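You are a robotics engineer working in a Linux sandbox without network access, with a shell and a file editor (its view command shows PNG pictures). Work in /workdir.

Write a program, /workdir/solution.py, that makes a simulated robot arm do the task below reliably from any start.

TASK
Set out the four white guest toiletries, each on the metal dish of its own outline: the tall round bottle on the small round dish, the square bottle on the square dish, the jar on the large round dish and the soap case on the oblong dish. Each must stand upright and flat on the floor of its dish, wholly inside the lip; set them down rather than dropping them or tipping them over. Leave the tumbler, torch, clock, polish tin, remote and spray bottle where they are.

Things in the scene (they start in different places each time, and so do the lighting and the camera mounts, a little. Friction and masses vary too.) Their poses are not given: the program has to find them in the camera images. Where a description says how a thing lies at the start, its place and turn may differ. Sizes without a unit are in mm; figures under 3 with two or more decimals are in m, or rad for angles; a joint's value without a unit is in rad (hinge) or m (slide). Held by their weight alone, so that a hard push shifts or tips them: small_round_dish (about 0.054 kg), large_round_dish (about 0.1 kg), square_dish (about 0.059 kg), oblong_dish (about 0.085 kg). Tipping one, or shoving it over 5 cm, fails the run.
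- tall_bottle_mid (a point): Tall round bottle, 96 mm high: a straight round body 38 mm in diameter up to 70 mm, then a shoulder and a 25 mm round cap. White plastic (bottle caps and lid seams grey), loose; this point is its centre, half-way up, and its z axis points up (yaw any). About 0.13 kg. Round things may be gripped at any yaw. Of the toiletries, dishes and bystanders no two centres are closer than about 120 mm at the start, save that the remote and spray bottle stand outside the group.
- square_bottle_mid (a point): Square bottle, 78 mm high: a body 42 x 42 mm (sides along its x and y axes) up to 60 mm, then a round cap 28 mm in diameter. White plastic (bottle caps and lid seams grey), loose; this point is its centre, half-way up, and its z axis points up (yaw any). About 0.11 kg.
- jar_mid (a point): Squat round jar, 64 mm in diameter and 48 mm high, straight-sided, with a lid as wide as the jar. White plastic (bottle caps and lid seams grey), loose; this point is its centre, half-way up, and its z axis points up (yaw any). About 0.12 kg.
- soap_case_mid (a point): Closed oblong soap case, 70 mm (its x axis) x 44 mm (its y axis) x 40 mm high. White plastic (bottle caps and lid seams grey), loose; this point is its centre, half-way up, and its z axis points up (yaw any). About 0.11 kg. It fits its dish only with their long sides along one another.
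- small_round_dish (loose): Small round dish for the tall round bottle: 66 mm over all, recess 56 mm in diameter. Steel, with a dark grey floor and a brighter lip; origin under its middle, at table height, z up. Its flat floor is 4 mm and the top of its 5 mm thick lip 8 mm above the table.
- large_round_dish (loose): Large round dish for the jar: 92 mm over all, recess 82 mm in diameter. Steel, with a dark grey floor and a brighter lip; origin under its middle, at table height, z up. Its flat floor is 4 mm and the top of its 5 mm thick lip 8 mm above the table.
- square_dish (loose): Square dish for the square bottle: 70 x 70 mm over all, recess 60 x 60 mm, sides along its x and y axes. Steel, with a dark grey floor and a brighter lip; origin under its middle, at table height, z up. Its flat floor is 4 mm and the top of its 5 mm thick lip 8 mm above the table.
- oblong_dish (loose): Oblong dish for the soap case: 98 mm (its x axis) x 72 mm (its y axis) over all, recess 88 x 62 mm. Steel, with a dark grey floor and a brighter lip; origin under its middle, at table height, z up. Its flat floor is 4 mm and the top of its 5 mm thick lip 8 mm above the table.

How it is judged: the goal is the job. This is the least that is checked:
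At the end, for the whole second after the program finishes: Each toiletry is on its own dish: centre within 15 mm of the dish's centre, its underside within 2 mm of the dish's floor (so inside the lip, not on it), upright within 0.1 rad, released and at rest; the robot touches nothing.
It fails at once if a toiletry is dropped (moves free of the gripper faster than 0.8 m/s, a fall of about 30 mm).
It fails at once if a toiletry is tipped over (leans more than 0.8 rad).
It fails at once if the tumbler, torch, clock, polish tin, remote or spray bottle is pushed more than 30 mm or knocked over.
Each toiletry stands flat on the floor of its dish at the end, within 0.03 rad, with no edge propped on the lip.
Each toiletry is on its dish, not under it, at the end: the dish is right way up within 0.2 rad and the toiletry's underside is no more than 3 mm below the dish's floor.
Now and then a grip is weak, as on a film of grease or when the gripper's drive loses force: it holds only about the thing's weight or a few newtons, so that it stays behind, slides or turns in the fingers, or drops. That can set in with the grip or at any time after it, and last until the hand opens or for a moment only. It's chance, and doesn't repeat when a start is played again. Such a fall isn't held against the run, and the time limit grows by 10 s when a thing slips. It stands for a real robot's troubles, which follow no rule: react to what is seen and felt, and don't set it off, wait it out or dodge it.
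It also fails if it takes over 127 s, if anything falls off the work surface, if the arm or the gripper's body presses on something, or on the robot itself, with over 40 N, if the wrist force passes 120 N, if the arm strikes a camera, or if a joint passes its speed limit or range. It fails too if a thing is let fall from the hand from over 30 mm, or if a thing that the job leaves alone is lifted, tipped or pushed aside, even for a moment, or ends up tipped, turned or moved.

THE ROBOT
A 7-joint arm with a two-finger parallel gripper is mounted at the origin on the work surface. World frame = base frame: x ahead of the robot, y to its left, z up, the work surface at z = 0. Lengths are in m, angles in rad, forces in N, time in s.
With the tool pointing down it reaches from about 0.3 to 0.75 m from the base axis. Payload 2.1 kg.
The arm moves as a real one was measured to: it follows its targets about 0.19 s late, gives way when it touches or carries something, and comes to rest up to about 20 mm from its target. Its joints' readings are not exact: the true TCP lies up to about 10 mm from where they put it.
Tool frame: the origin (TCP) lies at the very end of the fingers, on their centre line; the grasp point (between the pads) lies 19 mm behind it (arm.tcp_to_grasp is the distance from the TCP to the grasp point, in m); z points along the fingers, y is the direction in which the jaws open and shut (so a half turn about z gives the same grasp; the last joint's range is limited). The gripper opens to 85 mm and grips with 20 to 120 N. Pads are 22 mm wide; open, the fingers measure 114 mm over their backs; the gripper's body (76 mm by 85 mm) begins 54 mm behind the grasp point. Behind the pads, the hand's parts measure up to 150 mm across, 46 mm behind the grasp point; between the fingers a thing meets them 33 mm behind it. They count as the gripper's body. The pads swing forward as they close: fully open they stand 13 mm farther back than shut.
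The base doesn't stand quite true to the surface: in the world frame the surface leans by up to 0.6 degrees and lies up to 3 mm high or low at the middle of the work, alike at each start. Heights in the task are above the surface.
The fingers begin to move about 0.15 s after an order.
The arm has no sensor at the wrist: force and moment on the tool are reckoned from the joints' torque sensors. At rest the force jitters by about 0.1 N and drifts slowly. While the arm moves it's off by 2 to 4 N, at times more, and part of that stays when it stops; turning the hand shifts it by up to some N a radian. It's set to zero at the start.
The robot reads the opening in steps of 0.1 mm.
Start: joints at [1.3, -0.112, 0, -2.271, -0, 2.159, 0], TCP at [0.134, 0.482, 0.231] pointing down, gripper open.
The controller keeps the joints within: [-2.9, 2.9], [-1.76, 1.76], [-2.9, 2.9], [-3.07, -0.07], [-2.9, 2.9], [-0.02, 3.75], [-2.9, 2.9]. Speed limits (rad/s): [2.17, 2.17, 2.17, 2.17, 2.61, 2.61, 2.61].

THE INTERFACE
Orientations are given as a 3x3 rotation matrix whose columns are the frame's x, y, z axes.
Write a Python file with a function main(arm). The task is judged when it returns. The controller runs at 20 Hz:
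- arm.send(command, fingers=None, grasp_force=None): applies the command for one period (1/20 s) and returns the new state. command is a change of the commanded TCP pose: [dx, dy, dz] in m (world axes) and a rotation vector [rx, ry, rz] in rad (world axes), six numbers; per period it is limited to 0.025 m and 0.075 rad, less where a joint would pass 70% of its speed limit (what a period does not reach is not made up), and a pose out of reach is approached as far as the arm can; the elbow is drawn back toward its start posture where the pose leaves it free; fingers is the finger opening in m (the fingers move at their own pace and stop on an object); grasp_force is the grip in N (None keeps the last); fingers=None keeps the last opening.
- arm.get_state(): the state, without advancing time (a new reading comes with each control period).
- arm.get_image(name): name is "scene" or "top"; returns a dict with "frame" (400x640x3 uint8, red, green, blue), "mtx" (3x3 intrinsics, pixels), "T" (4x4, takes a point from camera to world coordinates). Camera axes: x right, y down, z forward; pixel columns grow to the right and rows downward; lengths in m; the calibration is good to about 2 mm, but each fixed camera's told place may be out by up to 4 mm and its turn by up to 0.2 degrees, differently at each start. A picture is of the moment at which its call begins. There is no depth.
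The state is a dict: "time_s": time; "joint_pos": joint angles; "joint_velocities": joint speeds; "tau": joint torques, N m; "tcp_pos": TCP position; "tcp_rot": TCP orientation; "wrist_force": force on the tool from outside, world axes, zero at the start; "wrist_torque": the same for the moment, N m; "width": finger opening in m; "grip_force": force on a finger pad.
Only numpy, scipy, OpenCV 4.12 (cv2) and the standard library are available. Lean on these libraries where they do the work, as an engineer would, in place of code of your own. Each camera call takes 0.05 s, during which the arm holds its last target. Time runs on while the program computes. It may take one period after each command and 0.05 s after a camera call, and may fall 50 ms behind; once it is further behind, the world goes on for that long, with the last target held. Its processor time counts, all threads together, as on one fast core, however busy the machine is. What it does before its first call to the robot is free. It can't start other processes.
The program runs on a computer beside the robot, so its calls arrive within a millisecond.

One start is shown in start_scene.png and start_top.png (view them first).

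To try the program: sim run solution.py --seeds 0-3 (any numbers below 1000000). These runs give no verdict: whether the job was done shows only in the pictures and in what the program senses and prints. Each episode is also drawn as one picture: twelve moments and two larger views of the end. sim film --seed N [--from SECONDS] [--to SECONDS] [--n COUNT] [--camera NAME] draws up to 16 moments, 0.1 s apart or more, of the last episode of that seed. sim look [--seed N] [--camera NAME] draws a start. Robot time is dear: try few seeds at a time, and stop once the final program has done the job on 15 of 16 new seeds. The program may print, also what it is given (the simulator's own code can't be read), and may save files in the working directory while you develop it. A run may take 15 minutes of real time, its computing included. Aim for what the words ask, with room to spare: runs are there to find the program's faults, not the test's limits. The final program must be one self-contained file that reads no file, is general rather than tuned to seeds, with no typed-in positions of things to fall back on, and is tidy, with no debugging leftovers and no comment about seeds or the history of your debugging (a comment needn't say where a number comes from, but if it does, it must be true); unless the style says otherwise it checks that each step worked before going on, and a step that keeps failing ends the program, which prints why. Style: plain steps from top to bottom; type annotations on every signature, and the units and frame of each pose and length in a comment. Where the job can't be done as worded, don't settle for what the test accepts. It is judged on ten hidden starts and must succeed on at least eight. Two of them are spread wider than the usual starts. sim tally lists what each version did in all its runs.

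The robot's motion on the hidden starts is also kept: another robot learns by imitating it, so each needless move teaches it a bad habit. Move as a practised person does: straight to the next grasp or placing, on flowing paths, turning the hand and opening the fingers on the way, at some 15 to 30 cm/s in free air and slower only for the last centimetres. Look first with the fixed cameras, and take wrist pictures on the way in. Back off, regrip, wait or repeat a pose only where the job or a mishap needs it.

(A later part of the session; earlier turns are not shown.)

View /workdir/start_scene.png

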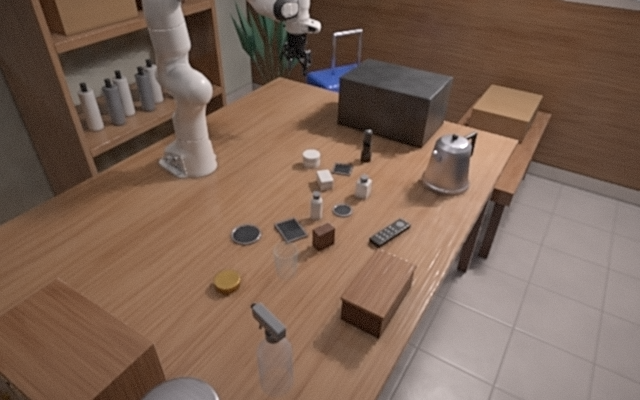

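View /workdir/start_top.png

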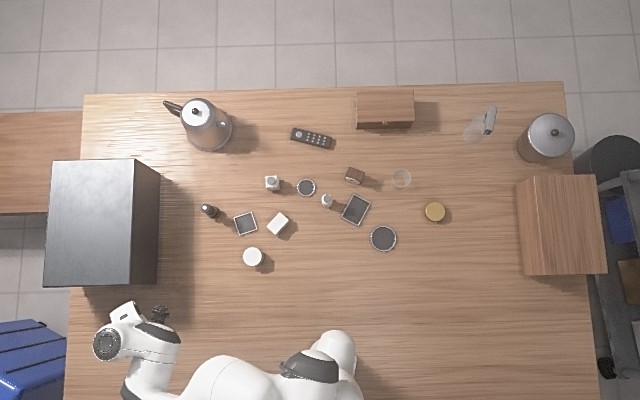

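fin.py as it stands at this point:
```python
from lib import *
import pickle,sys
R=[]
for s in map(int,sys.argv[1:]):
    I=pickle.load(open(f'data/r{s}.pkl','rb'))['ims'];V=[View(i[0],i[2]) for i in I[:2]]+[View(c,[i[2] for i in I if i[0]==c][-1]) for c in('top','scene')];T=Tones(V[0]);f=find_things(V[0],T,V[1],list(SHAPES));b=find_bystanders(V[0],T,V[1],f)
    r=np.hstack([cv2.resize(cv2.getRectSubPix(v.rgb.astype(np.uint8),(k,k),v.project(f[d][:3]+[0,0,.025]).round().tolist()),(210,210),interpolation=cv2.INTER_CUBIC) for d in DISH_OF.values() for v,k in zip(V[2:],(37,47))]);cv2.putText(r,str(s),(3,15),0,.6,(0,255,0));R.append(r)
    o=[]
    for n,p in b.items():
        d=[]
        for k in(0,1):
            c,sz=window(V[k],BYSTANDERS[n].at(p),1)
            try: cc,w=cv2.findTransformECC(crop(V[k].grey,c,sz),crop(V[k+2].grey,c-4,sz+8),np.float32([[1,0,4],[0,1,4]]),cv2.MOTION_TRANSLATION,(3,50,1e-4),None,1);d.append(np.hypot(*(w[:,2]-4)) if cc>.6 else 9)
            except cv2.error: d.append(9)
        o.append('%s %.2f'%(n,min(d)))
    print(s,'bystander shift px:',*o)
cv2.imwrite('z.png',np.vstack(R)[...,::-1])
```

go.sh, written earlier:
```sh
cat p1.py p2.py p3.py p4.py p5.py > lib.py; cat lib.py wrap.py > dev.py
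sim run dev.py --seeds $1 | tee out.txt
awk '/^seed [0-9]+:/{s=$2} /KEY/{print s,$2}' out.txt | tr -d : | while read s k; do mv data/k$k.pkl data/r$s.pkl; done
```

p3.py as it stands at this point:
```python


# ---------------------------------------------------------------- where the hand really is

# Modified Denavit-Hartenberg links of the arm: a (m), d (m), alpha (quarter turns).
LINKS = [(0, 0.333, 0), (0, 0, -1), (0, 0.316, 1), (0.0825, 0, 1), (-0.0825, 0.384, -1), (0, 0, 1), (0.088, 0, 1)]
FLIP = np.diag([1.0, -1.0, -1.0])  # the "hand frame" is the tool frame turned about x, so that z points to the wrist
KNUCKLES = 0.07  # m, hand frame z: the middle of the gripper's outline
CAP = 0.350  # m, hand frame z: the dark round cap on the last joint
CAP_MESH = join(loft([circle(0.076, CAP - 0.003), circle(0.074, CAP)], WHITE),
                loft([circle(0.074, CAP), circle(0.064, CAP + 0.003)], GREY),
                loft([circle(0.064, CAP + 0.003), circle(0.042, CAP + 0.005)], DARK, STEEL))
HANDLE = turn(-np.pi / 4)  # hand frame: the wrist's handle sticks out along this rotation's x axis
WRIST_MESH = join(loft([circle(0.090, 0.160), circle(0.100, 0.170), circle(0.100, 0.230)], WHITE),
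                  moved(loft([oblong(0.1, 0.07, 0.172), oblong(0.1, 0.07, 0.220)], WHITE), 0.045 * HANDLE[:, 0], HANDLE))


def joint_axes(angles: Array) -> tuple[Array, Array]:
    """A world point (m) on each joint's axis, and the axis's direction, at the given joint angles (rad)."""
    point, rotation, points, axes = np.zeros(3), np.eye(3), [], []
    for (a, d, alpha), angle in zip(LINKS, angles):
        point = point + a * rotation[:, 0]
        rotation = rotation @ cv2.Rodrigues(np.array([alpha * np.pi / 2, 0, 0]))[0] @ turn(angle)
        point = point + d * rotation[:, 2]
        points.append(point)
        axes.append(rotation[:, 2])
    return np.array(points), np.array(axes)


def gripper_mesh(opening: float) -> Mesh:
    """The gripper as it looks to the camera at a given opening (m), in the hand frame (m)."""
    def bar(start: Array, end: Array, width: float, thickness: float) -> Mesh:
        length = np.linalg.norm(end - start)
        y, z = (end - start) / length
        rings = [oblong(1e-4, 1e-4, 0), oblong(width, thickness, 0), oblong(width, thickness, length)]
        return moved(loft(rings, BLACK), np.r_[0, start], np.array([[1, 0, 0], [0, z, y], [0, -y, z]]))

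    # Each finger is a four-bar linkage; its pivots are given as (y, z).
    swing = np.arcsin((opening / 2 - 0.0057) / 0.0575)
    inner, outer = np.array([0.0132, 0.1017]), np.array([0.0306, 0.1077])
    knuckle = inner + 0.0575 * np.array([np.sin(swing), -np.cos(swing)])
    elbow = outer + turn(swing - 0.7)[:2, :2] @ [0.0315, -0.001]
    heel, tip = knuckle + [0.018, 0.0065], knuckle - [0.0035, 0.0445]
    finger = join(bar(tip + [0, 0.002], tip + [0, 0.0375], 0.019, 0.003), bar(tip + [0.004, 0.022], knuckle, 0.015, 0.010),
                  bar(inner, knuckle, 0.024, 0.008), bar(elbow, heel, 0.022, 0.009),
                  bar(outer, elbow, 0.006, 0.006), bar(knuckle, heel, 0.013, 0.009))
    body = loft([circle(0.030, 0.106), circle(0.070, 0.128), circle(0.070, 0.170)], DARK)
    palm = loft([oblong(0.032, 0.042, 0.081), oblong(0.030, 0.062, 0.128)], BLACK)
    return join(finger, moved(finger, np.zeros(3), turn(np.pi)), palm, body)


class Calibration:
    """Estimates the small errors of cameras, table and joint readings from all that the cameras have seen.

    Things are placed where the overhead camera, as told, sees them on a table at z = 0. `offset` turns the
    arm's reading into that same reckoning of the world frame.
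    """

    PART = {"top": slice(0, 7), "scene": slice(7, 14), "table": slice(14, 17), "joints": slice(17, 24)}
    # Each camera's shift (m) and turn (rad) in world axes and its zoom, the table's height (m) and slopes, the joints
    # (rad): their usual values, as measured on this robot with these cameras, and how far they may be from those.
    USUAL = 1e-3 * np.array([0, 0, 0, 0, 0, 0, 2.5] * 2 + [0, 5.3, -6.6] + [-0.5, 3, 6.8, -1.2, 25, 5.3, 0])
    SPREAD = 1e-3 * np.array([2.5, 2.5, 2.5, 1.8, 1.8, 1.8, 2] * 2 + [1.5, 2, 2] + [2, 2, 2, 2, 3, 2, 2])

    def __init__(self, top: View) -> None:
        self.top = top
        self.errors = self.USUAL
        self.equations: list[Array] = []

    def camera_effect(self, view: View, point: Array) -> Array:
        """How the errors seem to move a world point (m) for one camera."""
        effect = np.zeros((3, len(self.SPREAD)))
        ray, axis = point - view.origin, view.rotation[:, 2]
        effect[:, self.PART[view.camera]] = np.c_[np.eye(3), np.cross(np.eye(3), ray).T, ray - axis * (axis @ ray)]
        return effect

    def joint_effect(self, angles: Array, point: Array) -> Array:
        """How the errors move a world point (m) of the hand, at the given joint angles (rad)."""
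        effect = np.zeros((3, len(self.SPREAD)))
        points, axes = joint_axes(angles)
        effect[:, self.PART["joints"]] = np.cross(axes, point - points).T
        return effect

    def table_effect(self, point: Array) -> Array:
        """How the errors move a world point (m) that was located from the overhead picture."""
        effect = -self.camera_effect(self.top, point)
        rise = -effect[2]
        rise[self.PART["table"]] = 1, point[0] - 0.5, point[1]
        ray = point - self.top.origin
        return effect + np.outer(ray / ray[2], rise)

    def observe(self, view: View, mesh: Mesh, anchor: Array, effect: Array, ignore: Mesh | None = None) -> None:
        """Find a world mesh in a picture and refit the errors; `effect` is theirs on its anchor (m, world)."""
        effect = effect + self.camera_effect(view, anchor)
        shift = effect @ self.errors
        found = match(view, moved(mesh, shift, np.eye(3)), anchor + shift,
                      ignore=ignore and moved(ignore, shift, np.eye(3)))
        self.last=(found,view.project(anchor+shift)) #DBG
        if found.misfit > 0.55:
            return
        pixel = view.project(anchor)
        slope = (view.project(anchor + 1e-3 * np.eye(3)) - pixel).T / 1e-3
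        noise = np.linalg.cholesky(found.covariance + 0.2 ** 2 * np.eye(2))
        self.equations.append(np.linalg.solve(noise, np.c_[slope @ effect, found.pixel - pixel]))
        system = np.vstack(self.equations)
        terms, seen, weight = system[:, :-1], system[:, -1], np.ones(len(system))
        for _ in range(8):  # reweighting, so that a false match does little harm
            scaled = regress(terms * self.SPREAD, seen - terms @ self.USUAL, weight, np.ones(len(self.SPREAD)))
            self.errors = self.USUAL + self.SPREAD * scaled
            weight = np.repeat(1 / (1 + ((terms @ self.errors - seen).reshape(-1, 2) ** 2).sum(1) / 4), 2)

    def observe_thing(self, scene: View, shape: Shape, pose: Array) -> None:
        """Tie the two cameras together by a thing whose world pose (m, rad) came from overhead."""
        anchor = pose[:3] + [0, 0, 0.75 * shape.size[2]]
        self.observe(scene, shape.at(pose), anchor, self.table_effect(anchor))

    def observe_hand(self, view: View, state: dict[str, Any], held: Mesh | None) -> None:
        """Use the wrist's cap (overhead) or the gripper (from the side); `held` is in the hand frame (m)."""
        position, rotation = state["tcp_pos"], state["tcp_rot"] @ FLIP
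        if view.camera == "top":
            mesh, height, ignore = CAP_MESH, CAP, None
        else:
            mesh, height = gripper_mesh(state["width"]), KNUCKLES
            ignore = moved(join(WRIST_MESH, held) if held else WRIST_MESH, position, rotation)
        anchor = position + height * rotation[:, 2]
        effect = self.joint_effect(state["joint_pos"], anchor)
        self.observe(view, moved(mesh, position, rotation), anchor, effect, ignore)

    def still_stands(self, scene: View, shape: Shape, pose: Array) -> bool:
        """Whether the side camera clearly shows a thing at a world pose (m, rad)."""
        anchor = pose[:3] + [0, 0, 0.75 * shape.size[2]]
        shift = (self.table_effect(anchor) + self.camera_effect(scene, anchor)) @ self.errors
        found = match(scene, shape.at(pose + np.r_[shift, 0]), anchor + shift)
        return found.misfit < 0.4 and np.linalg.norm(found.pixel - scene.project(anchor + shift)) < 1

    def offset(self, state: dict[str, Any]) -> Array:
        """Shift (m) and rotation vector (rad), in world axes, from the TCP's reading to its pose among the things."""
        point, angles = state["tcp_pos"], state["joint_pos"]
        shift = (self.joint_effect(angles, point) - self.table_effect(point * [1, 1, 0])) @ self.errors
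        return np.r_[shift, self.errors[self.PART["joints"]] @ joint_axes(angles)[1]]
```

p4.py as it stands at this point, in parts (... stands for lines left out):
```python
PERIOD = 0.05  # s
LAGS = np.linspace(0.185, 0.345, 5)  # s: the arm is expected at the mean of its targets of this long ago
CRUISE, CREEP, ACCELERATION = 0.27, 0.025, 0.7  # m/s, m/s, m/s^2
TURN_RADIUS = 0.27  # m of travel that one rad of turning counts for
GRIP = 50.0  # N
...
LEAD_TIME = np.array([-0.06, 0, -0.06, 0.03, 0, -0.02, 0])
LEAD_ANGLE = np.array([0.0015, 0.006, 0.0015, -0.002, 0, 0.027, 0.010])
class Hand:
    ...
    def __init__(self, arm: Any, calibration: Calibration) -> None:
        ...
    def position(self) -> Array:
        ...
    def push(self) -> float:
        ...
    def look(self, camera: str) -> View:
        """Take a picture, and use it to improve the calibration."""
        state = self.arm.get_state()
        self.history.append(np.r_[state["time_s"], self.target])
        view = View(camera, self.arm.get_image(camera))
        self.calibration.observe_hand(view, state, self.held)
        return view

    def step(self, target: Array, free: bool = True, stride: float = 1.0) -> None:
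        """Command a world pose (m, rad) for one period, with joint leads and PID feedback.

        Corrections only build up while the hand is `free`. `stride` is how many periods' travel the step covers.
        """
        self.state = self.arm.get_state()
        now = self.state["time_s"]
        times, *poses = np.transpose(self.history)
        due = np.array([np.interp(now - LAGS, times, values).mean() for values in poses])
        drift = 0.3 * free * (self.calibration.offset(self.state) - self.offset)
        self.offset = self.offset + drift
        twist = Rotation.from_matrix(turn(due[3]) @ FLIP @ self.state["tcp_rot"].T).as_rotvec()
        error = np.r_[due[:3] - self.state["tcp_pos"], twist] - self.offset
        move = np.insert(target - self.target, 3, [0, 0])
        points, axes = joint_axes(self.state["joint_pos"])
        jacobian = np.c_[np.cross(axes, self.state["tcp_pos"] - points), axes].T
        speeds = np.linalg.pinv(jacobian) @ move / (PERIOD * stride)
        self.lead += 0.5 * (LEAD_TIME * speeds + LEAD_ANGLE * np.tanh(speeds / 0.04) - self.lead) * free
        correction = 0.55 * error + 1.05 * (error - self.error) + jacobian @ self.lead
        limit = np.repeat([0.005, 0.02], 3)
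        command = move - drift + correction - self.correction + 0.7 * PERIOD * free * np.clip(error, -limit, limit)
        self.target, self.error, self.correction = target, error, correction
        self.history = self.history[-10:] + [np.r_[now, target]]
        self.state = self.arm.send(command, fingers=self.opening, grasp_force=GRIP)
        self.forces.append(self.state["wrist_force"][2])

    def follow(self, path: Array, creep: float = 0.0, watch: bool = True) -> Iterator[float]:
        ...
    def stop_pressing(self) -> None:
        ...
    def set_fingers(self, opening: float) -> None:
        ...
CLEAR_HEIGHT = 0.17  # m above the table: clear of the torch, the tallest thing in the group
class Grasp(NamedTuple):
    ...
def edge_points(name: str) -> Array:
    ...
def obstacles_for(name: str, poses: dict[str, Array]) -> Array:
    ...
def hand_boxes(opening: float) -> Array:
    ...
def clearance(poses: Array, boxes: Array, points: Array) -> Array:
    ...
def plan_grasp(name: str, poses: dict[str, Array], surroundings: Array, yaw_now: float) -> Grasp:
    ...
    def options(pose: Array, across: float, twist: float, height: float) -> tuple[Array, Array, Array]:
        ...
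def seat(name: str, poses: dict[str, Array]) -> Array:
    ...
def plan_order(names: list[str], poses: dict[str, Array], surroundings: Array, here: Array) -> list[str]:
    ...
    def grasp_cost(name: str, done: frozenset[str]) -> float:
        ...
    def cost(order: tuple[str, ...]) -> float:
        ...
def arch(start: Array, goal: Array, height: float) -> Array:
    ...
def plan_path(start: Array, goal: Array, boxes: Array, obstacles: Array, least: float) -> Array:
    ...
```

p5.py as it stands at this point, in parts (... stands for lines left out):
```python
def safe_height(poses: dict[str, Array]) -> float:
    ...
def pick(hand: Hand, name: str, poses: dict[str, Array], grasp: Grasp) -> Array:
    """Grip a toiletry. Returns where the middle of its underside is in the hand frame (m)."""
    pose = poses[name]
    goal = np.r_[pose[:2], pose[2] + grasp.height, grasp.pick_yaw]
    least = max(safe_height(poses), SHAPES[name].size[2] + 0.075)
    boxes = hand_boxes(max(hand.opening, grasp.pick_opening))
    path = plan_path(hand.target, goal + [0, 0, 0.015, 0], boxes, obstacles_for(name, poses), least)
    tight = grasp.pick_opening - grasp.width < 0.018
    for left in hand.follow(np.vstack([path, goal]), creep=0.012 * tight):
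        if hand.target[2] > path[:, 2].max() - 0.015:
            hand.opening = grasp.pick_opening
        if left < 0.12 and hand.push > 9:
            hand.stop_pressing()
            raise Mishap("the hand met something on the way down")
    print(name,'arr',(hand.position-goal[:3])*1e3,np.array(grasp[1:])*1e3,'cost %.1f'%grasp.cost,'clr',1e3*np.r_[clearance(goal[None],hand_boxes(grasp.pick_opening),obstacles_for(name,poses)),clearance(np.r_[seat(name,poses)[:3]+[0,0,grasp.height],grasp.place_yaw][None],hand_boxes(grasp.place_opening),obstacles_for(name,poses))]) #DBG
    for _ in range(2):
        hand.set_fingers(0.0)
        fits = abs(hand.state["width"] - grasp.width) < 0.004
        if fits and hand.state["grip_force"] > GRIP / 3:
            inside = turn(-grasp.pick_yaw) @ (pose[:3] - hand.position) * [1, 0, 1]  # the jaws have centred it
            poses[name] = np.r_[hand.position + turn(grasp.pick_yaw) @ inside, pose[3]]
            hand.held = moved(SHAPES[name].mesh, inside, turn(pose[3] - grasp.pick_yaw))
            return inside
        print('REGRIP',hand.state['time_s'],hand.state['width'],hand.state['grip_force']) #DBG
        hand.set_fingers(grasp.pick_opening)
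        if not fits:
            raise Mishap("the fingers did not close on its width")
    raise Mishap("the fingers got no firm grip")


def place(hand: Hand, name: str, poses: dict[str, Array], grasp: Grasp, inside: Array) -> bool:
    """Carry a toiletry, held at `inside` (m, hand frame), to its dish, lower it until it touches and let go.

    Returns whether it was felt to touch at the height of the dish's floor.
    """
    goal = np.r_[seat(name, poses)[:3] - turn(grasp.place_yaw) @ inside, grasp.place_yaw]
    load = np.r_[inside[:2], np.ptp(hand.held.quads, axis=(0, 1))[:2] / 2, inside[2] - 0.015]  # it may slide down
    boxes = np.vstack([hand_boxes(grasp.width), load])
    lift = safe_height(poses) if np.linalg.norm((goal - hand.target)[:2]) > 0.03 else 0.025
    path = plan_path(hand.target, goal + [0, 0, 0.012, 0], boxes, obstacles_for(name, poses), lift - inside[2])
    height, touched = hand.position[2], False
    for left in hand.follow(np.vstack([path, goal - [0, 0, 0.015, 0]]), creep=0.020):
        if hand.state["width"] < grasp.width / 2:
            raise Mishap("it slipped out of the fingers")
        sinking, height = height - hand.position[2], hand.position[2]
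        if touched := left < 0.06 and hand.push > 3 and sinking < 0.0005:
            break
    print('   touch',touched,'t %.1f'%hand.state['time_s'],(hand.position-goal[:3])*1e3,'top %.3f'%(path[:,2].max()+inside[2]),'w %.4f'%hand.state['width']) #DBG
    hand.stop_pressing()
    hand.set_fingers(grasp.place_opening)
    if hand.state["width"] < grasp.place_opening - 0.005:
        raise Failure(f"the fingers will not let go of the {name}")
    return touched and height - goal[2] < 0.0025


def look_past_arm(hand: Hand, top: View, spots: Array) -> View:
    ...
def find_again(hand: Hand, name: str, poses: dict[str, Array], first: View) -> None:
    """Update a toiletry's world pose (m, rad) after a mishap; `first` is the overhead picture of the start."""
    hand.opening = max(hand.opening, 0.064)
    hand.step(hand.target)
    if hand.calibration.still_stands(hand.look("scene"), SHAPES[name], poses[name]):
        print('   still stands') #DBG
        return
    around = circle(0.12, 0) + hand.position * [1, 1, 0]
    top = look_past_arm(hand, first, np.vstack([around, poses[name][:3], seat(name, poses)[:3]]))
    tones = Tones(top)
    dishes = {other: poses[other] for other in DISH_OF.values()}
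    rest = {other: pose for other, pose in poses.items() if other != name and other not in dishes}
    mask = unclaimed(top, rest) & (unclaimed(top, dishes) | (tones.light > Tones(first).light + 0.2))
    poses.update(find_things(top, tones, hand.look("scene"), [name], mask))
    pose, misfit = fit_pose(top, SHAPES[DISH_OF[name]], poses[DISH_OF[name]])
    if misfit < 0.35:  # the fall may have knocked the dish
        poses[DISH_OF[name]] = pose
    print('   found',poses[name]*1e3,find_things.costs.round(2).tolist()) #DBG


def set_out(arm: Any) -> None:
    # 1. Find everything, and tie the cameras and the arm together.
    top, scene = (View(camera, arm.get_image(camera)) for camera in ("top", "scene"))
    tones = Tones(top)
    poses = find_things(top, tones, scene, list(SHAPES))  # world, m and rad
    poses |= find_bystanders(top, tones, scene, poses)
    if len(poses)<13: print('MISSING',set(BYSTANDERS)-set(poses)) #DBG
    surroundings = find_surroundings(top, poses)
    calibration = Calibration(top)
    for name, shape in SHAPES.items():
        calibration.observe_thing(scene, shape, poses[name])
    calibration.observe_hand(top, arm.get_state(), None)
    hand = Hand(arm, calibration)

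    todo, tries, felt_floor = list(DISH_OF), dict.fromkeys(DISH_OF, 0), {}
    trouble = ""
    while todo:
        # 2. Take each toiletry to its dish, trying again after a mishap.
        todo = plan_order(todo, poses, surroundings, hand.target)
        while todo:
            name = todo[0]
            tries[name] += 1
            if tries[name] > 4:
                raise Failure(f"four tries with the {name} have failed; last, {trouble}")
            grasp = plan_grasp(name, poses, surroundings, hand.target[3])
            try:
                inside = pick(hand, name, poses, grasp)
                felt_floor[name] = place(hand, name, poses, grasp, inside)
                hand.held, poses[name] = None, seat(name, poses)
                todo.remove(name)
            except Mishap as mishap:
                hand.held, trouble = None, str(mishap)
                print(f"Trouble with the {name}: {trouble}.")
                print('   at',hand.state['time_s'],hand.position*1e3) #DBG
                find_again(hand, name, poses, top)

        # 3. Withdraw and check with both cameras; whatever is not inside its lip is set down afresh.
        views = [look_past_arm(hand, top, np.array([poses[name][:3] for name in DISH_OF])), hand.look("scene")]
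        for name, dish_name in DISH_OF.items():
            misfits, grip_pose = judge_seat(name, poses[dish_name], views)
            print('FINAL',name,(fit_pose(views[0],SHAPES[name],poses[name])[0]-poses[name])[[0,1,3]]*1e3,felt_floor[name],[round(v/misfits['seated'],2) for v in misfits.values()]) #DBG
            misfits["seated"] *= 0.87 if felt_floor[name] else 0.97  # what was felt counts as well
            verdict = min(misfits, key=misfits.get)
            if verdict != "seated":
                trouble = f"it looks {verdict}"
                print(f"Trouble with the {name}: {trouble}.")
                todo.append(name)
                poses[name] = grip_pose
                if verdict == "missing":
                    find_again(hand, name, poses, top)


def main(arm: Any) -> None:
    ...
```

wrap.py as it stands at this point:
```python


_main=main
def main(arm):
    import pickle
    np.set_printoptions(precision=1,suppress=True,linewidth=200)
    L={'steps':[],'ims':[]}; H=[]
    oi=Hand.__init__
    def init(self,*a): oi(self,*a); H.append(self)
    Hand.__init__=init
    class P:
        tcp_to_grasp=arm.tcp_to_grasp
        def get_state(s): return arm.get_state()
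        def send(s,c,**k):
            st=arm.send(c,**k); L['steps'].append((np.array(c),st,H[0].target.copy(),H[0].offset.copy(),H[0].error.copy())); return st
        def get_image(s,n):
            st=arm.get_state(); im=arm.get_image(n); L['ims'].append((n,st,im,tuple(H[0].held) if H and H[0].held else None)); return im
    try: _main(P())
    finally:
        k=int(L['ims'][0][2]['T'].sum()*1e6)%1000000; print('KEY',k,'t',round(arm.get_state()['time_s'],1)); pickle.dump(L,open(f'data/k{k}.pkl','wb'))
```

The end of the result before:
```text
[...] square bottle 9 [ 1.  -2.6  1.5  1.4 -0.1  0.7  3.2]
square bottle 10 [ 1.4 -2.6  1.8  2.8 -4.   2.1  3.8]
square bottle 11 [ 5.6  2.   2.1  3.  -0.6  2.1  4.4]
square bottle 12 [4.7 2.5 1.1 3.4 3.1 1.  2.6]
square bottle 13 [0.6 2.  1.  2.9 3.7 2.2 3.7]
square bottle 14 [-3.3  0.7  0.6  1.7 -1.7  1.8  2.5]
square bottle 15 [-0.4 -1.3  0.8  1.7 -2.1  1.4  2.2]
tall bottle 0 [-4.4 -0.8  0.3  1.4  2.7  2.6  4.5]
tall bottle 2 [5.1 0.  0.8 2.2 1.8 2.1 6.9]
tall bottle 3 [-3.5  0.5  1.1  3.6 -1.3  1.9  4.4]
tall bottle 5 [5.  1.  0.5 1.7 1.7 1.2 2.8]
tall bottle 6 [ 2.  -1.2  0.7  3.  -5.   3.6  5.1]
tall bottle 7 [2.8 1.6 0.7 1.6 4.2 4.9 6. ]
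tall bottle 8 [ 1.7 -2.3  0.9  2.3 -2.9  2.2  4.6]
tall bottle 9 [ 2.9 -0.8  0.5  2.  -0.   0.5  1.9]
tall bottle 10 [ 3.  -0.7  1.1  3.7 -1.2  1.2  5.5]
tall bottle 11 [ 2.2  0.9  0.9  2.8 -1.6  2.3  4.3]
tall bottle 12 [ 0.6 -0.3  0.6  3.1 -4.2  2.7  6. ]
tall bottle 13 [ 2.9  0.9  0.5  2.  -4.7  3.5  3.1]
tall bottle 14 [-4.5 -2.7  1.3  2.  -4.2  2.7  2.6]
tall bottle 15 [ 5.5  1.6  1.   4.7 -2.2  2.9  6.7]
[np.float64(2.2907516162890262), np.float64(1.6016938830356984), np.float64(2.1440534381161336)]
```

```bash
cd /workdir; python3 - <<'E'
s=open('p3.py').read()
s=s.replace('''    def still_stands(''','''    def load_shift(self, scene: View, state: dict[str, Any], held: Mesh) -> Array:
        """How far (m, world x and y) a held thing is seen from where its mesh (m, hand frame) puts it."""
        position, rotation = state["tcp_pos"], state["tcp_rot"] @ FLIP
        rotation = Rotation.from_rotvec(self.offset(state)[3:]).as_matrix() @ rotation
        effect = self.joint_effect(state["joint_pos"], position) + self.camera_effect(scene, position)
        position = position + effect @ self.errors
        found = match(scene, moved(held, position, rotation), position,
                      ignore=moved(gripper_mesh(state["width"]), position, rotation))
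        seen = found.pixel - scene.project(position)
        if found.misfit > 0.55 or np.linalg.norm(seen) > 2.5:
            return np.zeros(2)
        play = rotation * [0.002, 0.001, 0.0018]  # m: columns are its likely shifts along the hand's axes
        slope = (scene.project(position + play.T) - scene.project(position)).T
        return (play @ slope.T @ np.linalg.solve(slope @ slope.T + found.covariance + 0.06 * np.eye(2), seen))[:2]

    def still_stands(''')
open('p3.py','w').write(s)
s=open('p4.py').read()
s=s.replace('''# m, hand frame

    @property''','''# m, hand frame
        self.load_shift = np.zeros(6)  # m and rad, world axes: added to the offset while something is held

    @property''',1)
s=s.replace('''state, self.held)
        return view''','''state, self.held)
        if self.held and camera == "scene":
            self.load_shift[:2] = self.calibration.load_shift(view, state, self.held)
        return view

    def hold(self, mesh: Mesh | None) -> None:
        """Note what is now between the fingers (m, hand frame)."""
        self.held, self.load_shift = mesh, np.zeros(6)''')
s=s.replace("(self.calibration.offset(self.state) - self.offset)","(self.calibration.offset(self.state) + self.load_shift - self.offset)")
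s=s.replace("        command = move - drift + correction - self.correction + 0.7 * PERIOD","        gain = 1.6 if np.linalg.norm(move) < 0.1 * PERIOD else 0.7  # 1/s: firmer on the slow last stretch\n        command = move - drift + correction - self.correction + gain * PERIOD")
open('p4.py','w').write(s)
s=open('p5.py').read()
s=s.replace("hand.held = moved(SHAPES[name].mesh, inside, turn(pose[3] - grasp.pick_yaw))","hand.hold(moved(SHAPES[name].mesh, inside, turn(pose[3] - grasp.pick_yaw)))")
s=s.replace("hand.held, poses[name] = None, seat","poses[name] = seat").replace("hand.held, trouble = None, str","trouble = str")
s=s.replace("    hand.set_fingers(grasp.place_opening)\n","    hand.set_fingers(grasp.place_opening)\n    hand.hold(None)\n").replace("    hand.opening = max(hand.opening, 0.064)\n","    hand.hold(None)\n    hand.opening = hand.opening or SHAPES[name].size[1] + 0.015\n")
s=s.replace("        if touched := left < 0.06 and hand.push > 3 and sinking < 0.0005:\n","        stalled, at_floor = left < 0.06 and sinking < 0.0005, height < goal[2] + 0.002\n        if touched := (stalled and hand.push > 3.5) or (at_floor and hand.push > 2.5):\n")
open('p5.py','w').write(s)
s=open('wrap.py').read()
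s=s.replace("            st=arm.send(c,**k);","""            if INJECT and H[0].held:
                if H[0].held is not Z.get('h'): Z.update(h=H[0].held,n=Z.get('n',0)+1,t=0)
                Z['t']+=1;a,b=INJECT.get(Z['n'],(0,0))
                if Z['t']==1: Z['w']=arm.get_state()['width']
                if a<=Z['t']<b: k['fingers']=Z['w']+.003
            st=arm.send(c,**k);""").replace("_main=main","_main=main;Z={}\nINJECT={}")
open('wrap.py','w').write(s)
E
bash go.sh 10 | grep -v drawn; sed -i 's/^INJECT=.*/INJECT={1:(1,24),3:(26,36),5:(1,24)}/' wrap.py; bash go.sh 14-15;  sed -i 's/^INJECT=.*/INJECT={}/' wrap.py; python3 fin.py 10 14 15
```

View /workdir/z.png

```text
seed 10: ran (54.68 s, 2.48 s of it while the program computed)
  peaks (forces smoothed over 0.04 s; joint_speed as a share of its limit): {'wrist_N': 9.7, 'joint_speed': 0.41}
  printed:
    jar arr [-2.7 -0.7  1.7] [ 64.   11.  981.7  85.  981.7  85. ] cost 1.7 clr [19.5 28. ]
       touch True t 4.7 [-55.  371.4  -5.1] top 0.100 w 0.0629
    soap case arr [-2.4 -0.   1.6] [  44.    11.  1006.4   72.  -746.7   72. ] cost 2.0 clr [19.4 31.5]
       touch True t 8.1 [-137.2  -28.2   -4.4] top 0.060 w 0.0432
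    tall bottle arr [-1.7  0.1  2. ] [ 38.   50.  392.7  66.  392.7  66. ] cost 0.8 clr [65.  59.9]
       touch True t 13.7 [ 1.3 -0.6 -1.1] top 0.060 w 0.0361
    square bottle arr [-1.4  1.8  1.9] [  42.    32.  -138.6   70.   311.1   70. ] cost 0.9 clr [ 89.1 100. ]
       touch True t 21.6 [ 1.9 -0.4 -0. ] top 0.060 w 0.0411
    FINAL tall bottle [ 1. -3.  0.] True [1.0, 1.42, 2.21]
    FINAL square bottle [ 4.9  2.5 12.5] True [1.0, 1.03, 1.78]
    FINAL jar [-0.4  4.3  0. ] True [1.0, 1.0, 0.83]
    Trouble with the jar: it looks missing.
       found [454.7 264.1   0.    0. ] [[1.73, 2.73, 3.45, 2.2, 3.17, 0.21]]
    FINAL soap case [-1.5  6.1  7. ] True [1.0, 0.92, 0.99]
    jar arr [-1.9 -1.6  1.5] [ 64.   11.  392.7  85.  392.7  85. ] cost 1.3 clr [20.1 44.8]
       touch True t 30.3 [-55.1 373.2  -4.7] top 0.100 w 0.0629
    FINAL tall bottle [ 0.8 -3.1  0. ] True [1.0, 1.24, 2.15]
    FINAL square bottle [ 4.9  2.5 16.8] True [1.0, 1.03, 1.84]
    FINAL jar [-0.5  4.4  0. ] True [1.0, 0.99, 0.84]
    Trouble with the jar: it looks missing.
       found [455.1 265.3   0.    0. ] [[1.37, 0.2, 0.98]]
    FINAL soap case [-1.6  6.2  8.3] True [1.0, 0.93, 0.98]
    jar arr [-0.8 -1.2  1.7] [ 64.   11.  392.7  85.  392.7  85. ] cost 1.3 clr [21.1 44.8]
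       touch True t 38.9 [-54.8 374.3  -4.9] top 0.100 w 0.0629
    FINAL tall bottle [ 1. -3.  0.] True [1.0, 1.21, 2.08]
    FINAL square bottle [ 4.9  2.5 17. ] True [1.0, 1.03, 1.85]
    FINAL jar [-0.6  4.4  0. ] True [1.0, 0.98, 0.84]
    Trouble with the jar: it looks missing.
       found [455.6 266.7   0.    0. ] [[1.35, 0.21, 0.98]]
    FINAL soap case [-1.6  6.2  7.7] True [1.0, 0.94, 0.98]
    jar arr [-0.8 -1.2  1.8] [ 64.   11.  392.7  85.  392.7  85. ] cost 1.3 clr [22.2 44.8]
       touch True t 47.5 [-54.2 375.7  -4.7] top 0.100 w 0.0629
    FINAL tall bottle [ 0.9 -3.   0. ] True [1.0, 1.21, 2.11]
    FINAL square bottle [ 4.9  2.5 17.1] True [1.0, 1.03, 1.87]
    FINAL jar [-0.7  4.2  0. ] True [1.0, 0.98, 0.84]
    Trouble with the jar: it looks missing.
       found [456.1 268.2   0.    0. ] [[1.35, 0.21, 0.98]]
    FINAL soap case [-1.6  6.2  9.1] True [1.0, 0.94, 0.98]
    Stopped: four tries with the jar have failed; last, it looks missing.
    KEY 941646 t 53.3
1 run
seed 14: stopped at 74.19 s: the program stopped with an error, or used up its computing time (74.19 s, 2.54 s of it while the program computed)
  peaks (forces smoothed over 0.04 s; joint_speed as a share of its limit): {'wrist_N': 8.8, 'joint_speed': 0.44}
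  printed:
    Traceback (most recent call last):
      File "/workdir/dev.py", line 999, in main
        k=int(L['ims'][0][2]['T'].sum()*1e6)%1000000; print('KEY',k,'t',round(arm.get_state()['time_s'],1)); pickle.dump(L,open(f'data/k{k}.pkl','wb'))
                                                                                                             ~~~~~~~~~~~^^^^^^^^^^^^^^^^^^^^^^^^^^^^^^^
    OSError: [Errno 27] File too large
    tall bottle arr [ 0.7 -1.2  2.6] [ 38.  50. 589.  66. 589.  66.] cost 0.7 clr [37.1 18.9]
    Trouble with the tall bottle: it slipped out of the fingers.
       at 5.35 [398.3 100.5 153.5]
       still stands
    tall bottle arr [-0.4 -1.   2.2] [ 38.  50. 589.  66. 589.  66.] cost 0.2 clr [37.1 18.9]
       touch True t 11.7 [ 0.4  0.7 -0.2] top 0.100 w 0.0368
    square bottle arr [-1.6  2.1  2.2] [  42.    32.   724.2   70.  1108.3   70. ] cost 0.9 clr [100.  85.]
       touch True t 15.3 [ -20.5 -504.4   -4.9] top 0.100 w 0.0411
    soap case arr [-1.4  0.9  2.1] [ 44.   11.  373.7  72.  749.9  72. ] cost 1.0 clr [50.7 74.6]
       touch True t 18.4 [-62.9 390.4  -4.4] top 0.060 w 0.0432
    jar arr [-2.3  1.2  0.2] [ 64.   11.  392.7  85.  392.7  85. ] cost 1.5 clr [56.4 40.1]
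    Trouble with the jar: it slipped out of the fingers.
       at 23.55 [ 553.7 -211.   191.2]
       found [ 576.5 -380.7    0.     0. ] [[3.91, 2.66, 2.65, 2.32, 0.45, 2.98, 1.02, 1.24]]
    jar arr [-2.2  0.9  1.5] [ 64.   11.  392.7  85.  392.7  85. ] cost 1.4 clr [57.7 40.1]
       touch True t 34.0 [-1.1 -1.1 -1.7] top 0.180 w 0.0629
    FINAL tall bottle [ 3.3 -3.1  0. ] True [1.0, 1.27, 1.86]
    FINAL square bottle [ 4.8 -4.5 13.5] True [1.0, 1.01, 0.52]
    Trouble with the square bottle: it looks missing.
       found [ 353.2 -312.7    0.   706.7] [[3.92, 2.31, 1.77, 0.5]]
    FINAL jar [-0.6 -0.9  0. ] True [1.0, 1.0, 2.49]
    FINAL soap case [-2.1  4.9 22.9] True [1.0, 0.99, 0.69]
    Trouble with the soap case: it looks missing.
       found [407.7 -89.2   0.  389.4] [[1.94, 1.76, 0.2]]
    square bottle arr [-0.7  0.6  2.8] [  42.    32.   706.7   70.  1112.3   70. ] cost 1.0 clr [100.  57.]
       touch True t 48.0 [ 0.7 -0.3 -1. ] top 0.100 w 0.0411
    soap case arr [-2.6  0.5  1.3] [ 44.   11.  389.4  72.  751.6  72. ] cost 1.3 clr [ 52.9 100. ]
       touch True t 51.6 [-62.8 392.1  -4.4] top 0.060 w 0.0432
    FINAL tall bottle [ 2.5 -2.9  0. ] True [1.0, 1.24, 1.72]
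    FINAL square bottle [3.8 2.7 4.5] True [1.0, 0.98, 1.47]
    FINAL jar [-1.  -0.7  0. ] True [1.0, 1.03, 2.53]
    FINAL soap case [-2.4  3.7  2.3] True [1.0, 1.01, 0.68]
    Trouble with the soap case: it looks missing.
       found [407.8 -86.6   0.  384. ] [[0.21]]
    soap case arr [-1.1  0.2  2. ] [ 44.   11.  384.   72.  751.1  72. ] cost 0.8 clr [ 54.5 100. ]
       touch True t 60.2 [-62.7 393.2  -4.4] top 0.060 w 0.0432
    FINAL tall bottle [ 2.7 -2.9  0. ] True [1.0, 1.26, 1.73]
    FINAL square bottle [3.7 2.7 9.4] True [1.0, 0.98, 1.68]
    FINAL jar [-1.  -0.7  0. ] True [1.0, 1.02, 2.54]
    FINAL soap case [-2.8  4.1 15.1] True [1.0, 0.99, 0.69]
    Trouble with the soap case: it looks missing.
       found [407.5 -85.6   0.  403. ] [[1.85, 0.21]]
    soap case arr [-1.   0.2  2. ] [ 44.   11.  403.   72.  750.7  72. ] cost 0.8 clr [ 55.4 100. ]
       touch True t 68.8 [-62.8 394.   -4.3] top 0.060 w 0.0432
    FINAL tall bottle [ 2.7 -2.9  0. ] True [1.0, 1.26, 1.73]
    FINAL square bottle [ 3.6  2.6 11. ] True [1.0, 0.98, 1.66]
    FINAL jar [-1.  -0.7  0. ] True [1.0, 1.03, 2.55]
    FINAL soap case [-1.8  4.6  4.9] True [1.0, 1.03, 0.7]
    Trouble with the soap case: it looks missing.
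       found [407.1 -84.9   0.  419.8] [[1.87, 0.21]]
    Stopped: four tries with the soap case have failed; last, it looks missing.
    KEY 929831 t 74.2
seed 15: ran (6.78 s, 0.78 s of it while the program computed)
  peaks (forces smoothed over 0.04 s; joint_speed as a share of its limit): {'wrist_N': 6.32, 'joint_speed': 0.31}
  printed:
    jar arr [-2.3 -1.6  2. ] [  64.    11.  -196.3   85.  -196.3   85. ] cost 2.4 clr [28.5 28. ]
       touch True t 5.2 [-169.7  394.9   -4.2] top 0.240 w 0.0629
    Stopped: the fingers will not let go of the jar.
    KEY 924240 t 5.5
seed 14 drawn, picture: /workdir/pics/film_37_14.png
seed 15 drawn, picture: /workdir/pics/film_37_15.png
2 run
10 bystander shift px: polish tin 0.01 remote 0.02 clock 0.02 torch 0.01 tumbler 0.01
mv: cannot stat 'data/kprint('\''KEY'\'',k,'\''t'\'',round(arm.get_state()['\''time_s'\''],1));.pkl': No such file or directory
Traceback (most recent call last):
  File "/workdir/fin.py", line 5, in <module>
    I=pickle.load(open(f'data/r{s}.pkl','rb'))['ims'];V=[View(i[0],i[2]) for i in I[:2]]+[View(c,[i[2] for i in I if i[0]==c][-1]) for c in('top','scene')];T=Tones(V[0]);f=find_things(V[0],T,V[1],list(SHAPES));b=find_bystanders(V[0],T,V[1],f)
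      ~~~~~~~~~~~^^^^^^^^^^^^^^^^^^^^^^^^^^^^^
_pickle.UnpicklingError: pickle data was truncated
```

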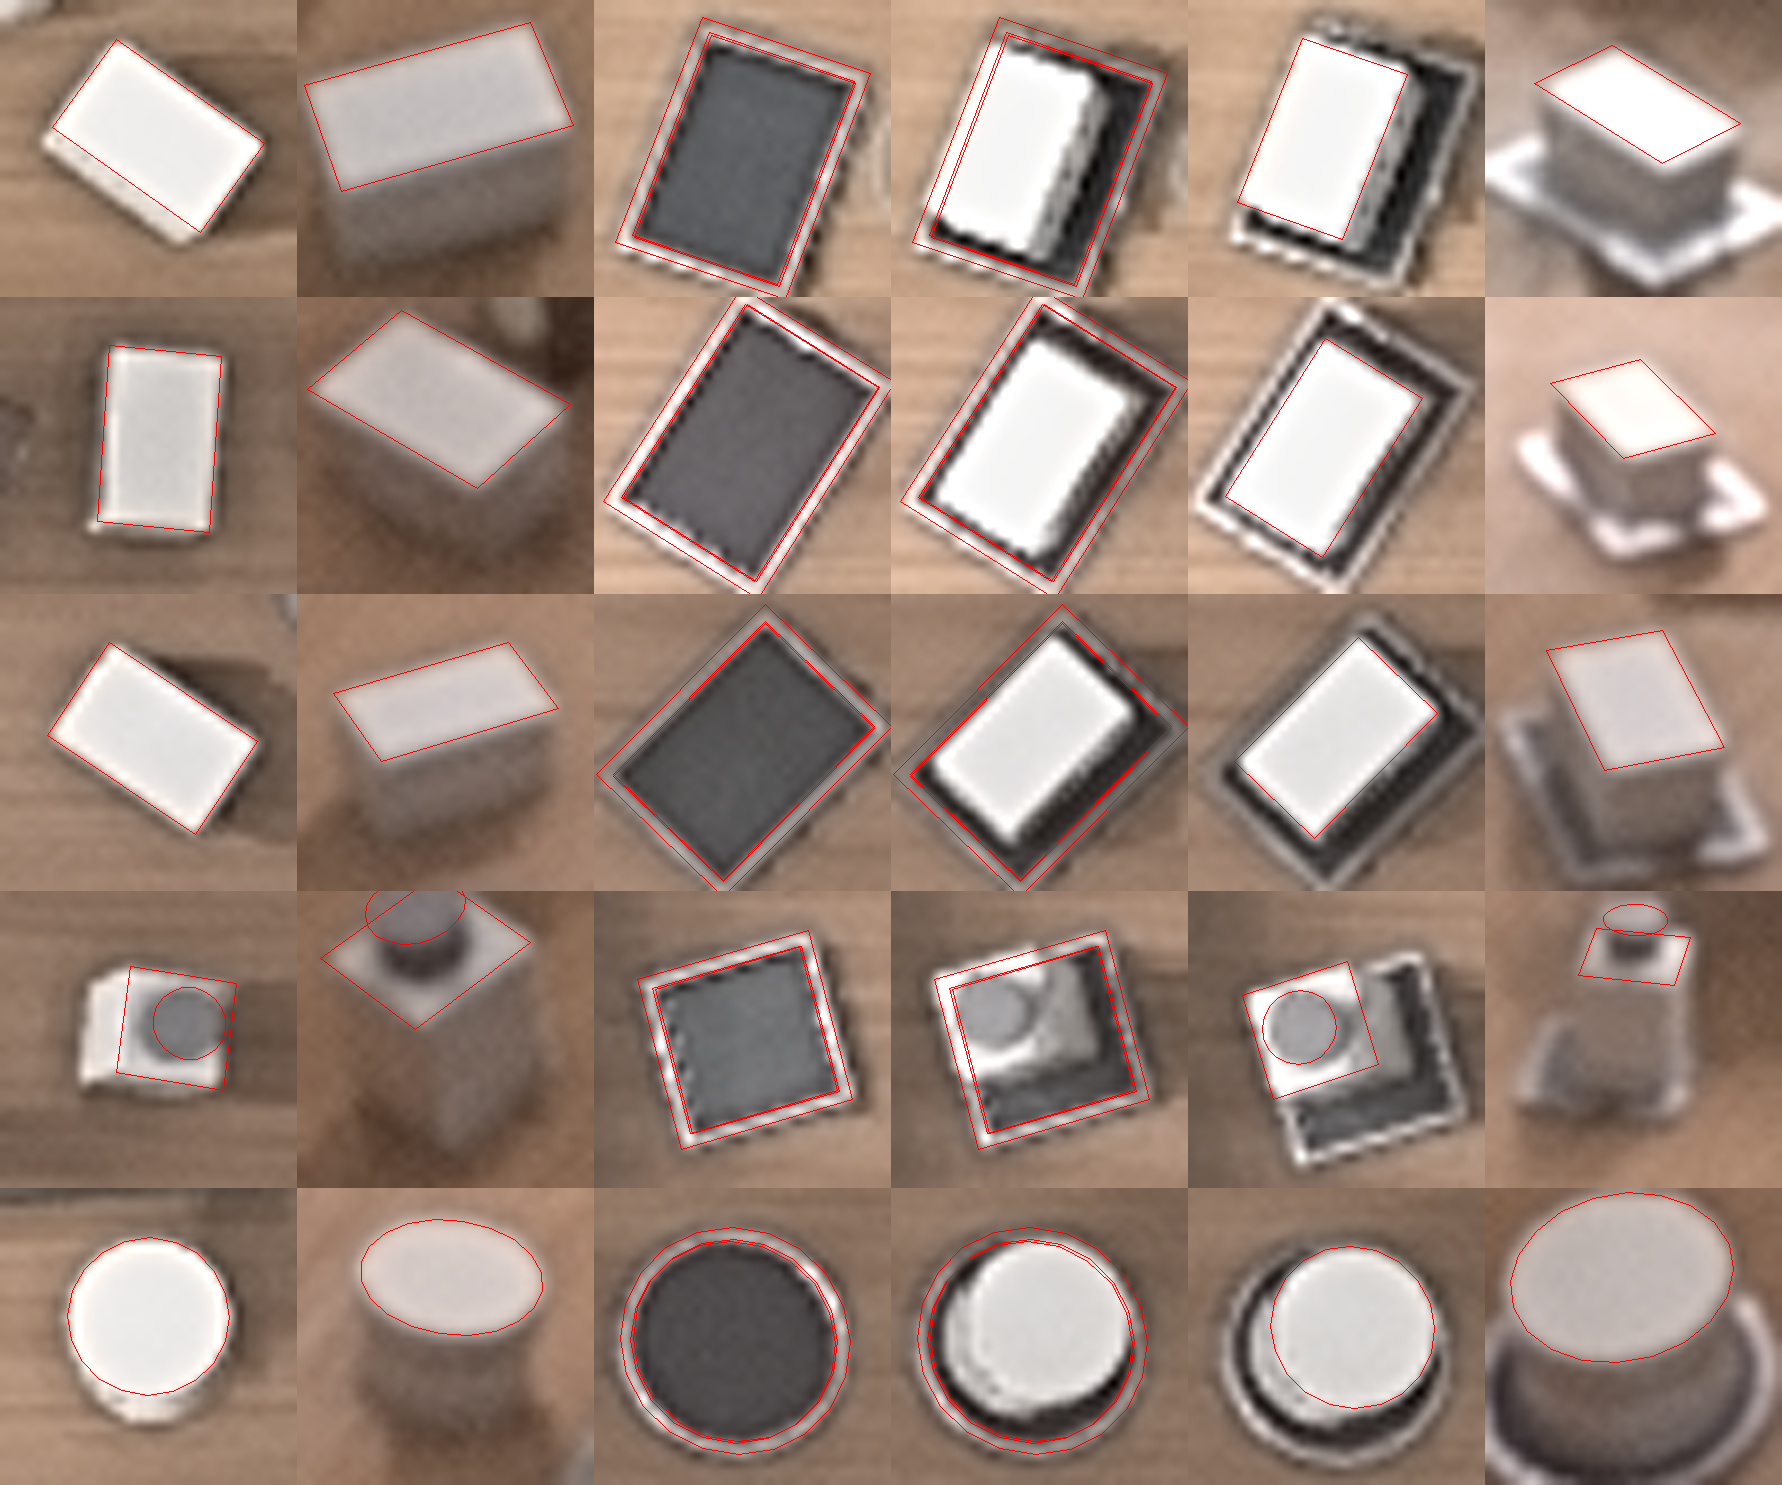

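```bash
cd /workdir; python3 - <<'E'
s=open('p5.py').read()
a=s.index("        stalled, at_floor");b=s.index("    print('   touch'")
s=s[:a]+'''        if left < 0.06 and np.allclose(hand.target[:2], goal[:2], atol=0.001):
            stalled, at_floor = sinking < 0.0005, height < goal[2] + 0.002
            if touched := (stalled and hand.push > 3.5) or (at_floor and hand.push > 2.5):
                break
'''+s[b:]
s=s.replace('''            misfits["seated"] *= 0.87 if felt_floor[name] else 0.97  # what was felt counts as well
''','''            misfits["propped on the lip"] *= 1.15 if felt_floor[name] else 1.03  # what was felt counts as well
            misfits["missing"] *= 0.88  # the bare dish has fewer shades with which to fit the picture
''')
open('p5.py','w').write(s)
s=open('wrap.py').read().replace("pickle.dump(L,","L['ims']=L['ims'][:2]+L['ims'][2:][-60:]; pickle.dump(L,");open('wrap.py','w').write(s)
E
bash go.sh 10 | grep -v drawn; sed -i 's/^INJECT=.*/INJECT={1:(1,16),3:(24,30),5:(24,30)}/' wrap.py; bash go.sh 14-15;  sed -i 's/^INJECT=.*/INJECT={}/' wrap.py; python3 fin.py 10 14 15
```

View /workdir/z.png

```text
seed 10: ran (31.96 s, 1.21 s of it while the program computed)
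  peaks (forces smoothed over 0.04 s; joint_speed as a share of its limit): {'wrist_N': 9.71, 'joint_speed': 0.4}
  printed:
    jar arr [-2.7 -0.7  1.7] [ 64.   11.  981.7  85.  981.7  85. ] cost 1.7 clr [19.5 28. ]
       touch True t 7.7 [-0.7  1.  -2.2] top 0.100 w 0.0635
    soap case arr [-1.  -0.1  2.2] [  44.    11.  1006.4   72.  -746.7   72. ] cost 2.0 clr [19.4 31.5]
       touch True t 13.9 [ 0.6  0.5 -0.9] top 0.060 w 0.0435
    tall bottle arr [-0.8 -0.   2.7] [  38.    50.  -785.4   66.  -785.4   66. ] cost 0.0 clr [72.7 75.2]
       touch True t 19.6 [ 1.  -0.6 -1. ] top 0.060 w 0.0361
    square bottle arr [-1.7  2.   1.1] [  42.    32.  -138.6   70.   311.1   70. ] cost 1.0 clr [ 89.1 100. ]
       touch True t 27.5 [ 2.  -0.4  0.4] top 0.060 w 0.0411
    FINAL tall bottle [ 1.2 -3.   0. ] True [1.0, 1.4, 2.22]
    FINAL square bottle [ 4.9  2.6 35.9] True [1.0, 1.02, 1.98]
    FINAL jar [-1.5 -0.4  0. ] True [1.0, 1.09, 2.23]
    FINAL soap case [0.4 2.2 3.4] True [1.0, 1.05, 2.06]
    All four toiletries stand on their dishes.
    KEY 941646 t 30.7
1 run
seed 14: ran (73.03 s, 2.03 s of it while the program computed)
  peaks (forces smoothed over 0.04 s; joint_speed as a share of its limit): {'wrist_N': 11.16, 'joint_speed': 0.48}
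  printed:
    tall bottle arr [ 0.7 -1.2  2.6] [ 38.  50. 589.  66. 589.  66.] cost 0.7 clr [37.1 18.9]
    Trouble with the tall bottle: it slipped out of the fingers.
       at 4.9167 [352.4 195.4 152.5]
       found [300.4 295.2   0.    0. ] [[3.72, 2.17, 0.44]]
    tall bottle arr [-1.6 -0.5  2.2] [ 38.  50. 589.  66. 589.  66.] cost 0.2 clr [37. 19.]
       touch True t 13.9 [ 1.6  1.2 -0.3] top 0.100 w 0.0361
    square bottle arr [-1.5  2.1  2.2] [  42.    32.   724.2   70.  1108.3   70. ] cost 0.9 clr [100.  85.]
    Trouble with the square bottle: it slipped out of the fingers.
       at 19.2667 [368.6  -8.7 135.7]
       found [ 318.4  -99.9    0.  1493.9] [[2.27, 1.28]]
    square bottle arr [-0.4  1.8  2.2] [  42.    32.   -76.9   70.  -471.    70. ] cost 1.3 clr [28.6 58.2]
       touch True t 28.4 [1.8 1.6 3.1] top 0.160 w 0.0404
    soap case arr [-2.6  0.5  1.2] [ 44.   11.  373.7  72.  749.9  72. ] cost 1.4 clr [50.7 74.6]
    Trouble with the soap case: it slipped out of the fingers.
       at 33.8167 [ 462.  -418.1   77.3]
       found [ 420.6 -337.3    0.   615.1] [[3.16, 2.34, 0.24]]
    soap case arr [-1.1  1.4  2. ] [ 44.   11.  615.1  72.  751.9  72. ] cost 0.8 clr [52.6 74.8]
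       touch True t 41.4 [-0.2  1.5 -0.5] top 0.060 w 0.0432
    jar arr [-1.6  1.3  2. ] [ 64.   11.  785.4  85.  785.4  85. ] cost 1.5 clr [70.8 21.3]
       touch True t 49.0 [-0.2 -0.7 -2.6] top 0.180 w 0.0635
    FINAL tall bottle [ 5.2 -2.1  0. ] True [1.0, 1.17, 1.61]
    FINAL square bottle [  0.5   0.8 -37.4] False [1.0, 0.86, 0.81]
    Trouble with the square bottle: it looks missing.
       found [ 375.2  192.2    0.  1071.1] [[3.95, 2.31, 1.77, 2.94, 1.38]]
    FINAL jar [-0.6 -0.5  0. ] True [1.0, 1.0, 2.45]
    FINAL soap case [ -0.5   5.3 -11.4] True [1.0, 1.21, 2.35]
    square bottle arr [-2.4 -0.7  1.6] [  42.    32.  -499.7   70.  -471.    70. ] cost 1.6 clr [27.7 31.6]
       touch True t 60.0 [ 0.7  0.8 -4.4] top 0.025 w 0.0408
    FINAL tall bottle [ 5.1 -2.1  0. ] True [1.0, 1.17, 1.62]
    FINAL square bottle [ 1.3 -1.1 17.1] True [1.0, 0.89, 0.87]
    Trouble with the square bottle: it looks missing.
       found [ 376.1  189.8    0.  1119. ] [[3.96, 2.51, 1.73, 1.38]]
    FINAL jar [-0.6 -0.5  0. ] True [1.0, 0.99, 2.46]
    FINAL soap case [ -0.4   5.3 -13.1] True [1.0, 1.21, 2.35]
    Trouble with the square bottle: the hand met something on the way down.
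       at 69.125 [380.7 190.6  42.5]
       found [ 376.8  193.2    0.  1115.2] [[2.44, 1.38, 1.87]]
    Stopped: four tries with the square bottle have failed; last, the hand met something on the way down.
    KEY 929831 t 71.6
seed 15: ran (44.94 s, 0.89 s of it while the program computed)
  peaks (forces smoothed over 0.04 s; joint_speed as a share of its limit): {'wrist_N': 7.31, 'joint_speed': 0.68}
  printed:
    jar arr [-2.3 -1.6  2. ] [  64.    11.  -196.3   85.  -196.3   85. ] cost 2.4 clr [28.5 28. ]
    Trouble with the jar: it slipped out of the fingers.
       at 6.2583 [425.7 287.9 215.8]
       still stands
    jar arr [-1.8 -1.6  2.3] [  64.    11.  -196.3   85.  -196.3   85. ] cost 1.3 clr [28.5 28. ]
       touch True t 13.6 [0.7 0.7 0.2] top 0.240 w 0.0629
    square bottle arr [-1.5  1.   2.4] [ 42.   32.  511.5  70.  271.6  70. ] cost 0.9 clr [ 21.4 100. ]
    Trouble with the square bottle: it slipped out of the fingers.
       at 18.9083 [598.4  45.1 217. ]
       found [167.8  95.7   0.  146.4] [[1.29, 2.12, 1.41]]
    square bottle arr [36.7 20.2 88. ] [ 42.   32.  146.4  70.  272.   70. ] cost 1.1 clr [100. 100.]
    REGRIP 24.3583 0.000149 0.0
    Trouble with the square bottle: the fingers did not close on its width.
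       at 25.0083 [204.5 115.9 119.6]
       found [658.8 129.3   0.  991.9] [[1.41]]
    square bottle arr [18.3  0.5 61.5] [  42.    32.  -578.9   70.   265.7   70. ] cost 5.7 clr [  9.7 100. ]
    REGRIP 32.5583 0.000149 0.0
    Trouble with the square bottle: the fingers did not close on its width.
       at 33.2083 [676.8 130.1  91.7]
       found [658.9 129.4   0.  987.3] [[1.89, 3.33, 1.68, 2.92, 3.02, 1.42, 2.49]]
    square bottle arr [ 1.2 -0.2 44.3] [  42.    32.  -583.4   70.   258.8   70. ] cost 5.1 clr [  9.9 100. ]
    REGRIP 39.8083 0.000149 0.0
    Trouble with the square bottle: the fingers did not close on its width.
       at 40.4583 [659.5 127.8  75.5]
       found [658.7 129.4   0.  983.7] [[1.86, 3.27, 2.87, 3.09, 2.54, 1.4, 2.05]]
    Stopped: four tries with the square bottle have failed; last, the fingers did not close on its width.
    KEY 924240 t 43.6
seed 14 drawn, picture: /workdir/pics/film_40_14.png
seed 15 drawn, picture: /workdir/pics/film_40_15.png
2 run
10 bystander shift px: polish tin 0.02 remote 0.00 clock 0.01 torch 0.01 tumbler 0.02
14 bystander shift px: polish tin 0.06 remote 0.02 clock 0.02 torch 0.05 tumbler 0.02
15 bystander shift px: polish tin 0.08 remote 0.02 clock 0.17 torch 0.06 tumbler 0.13
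```

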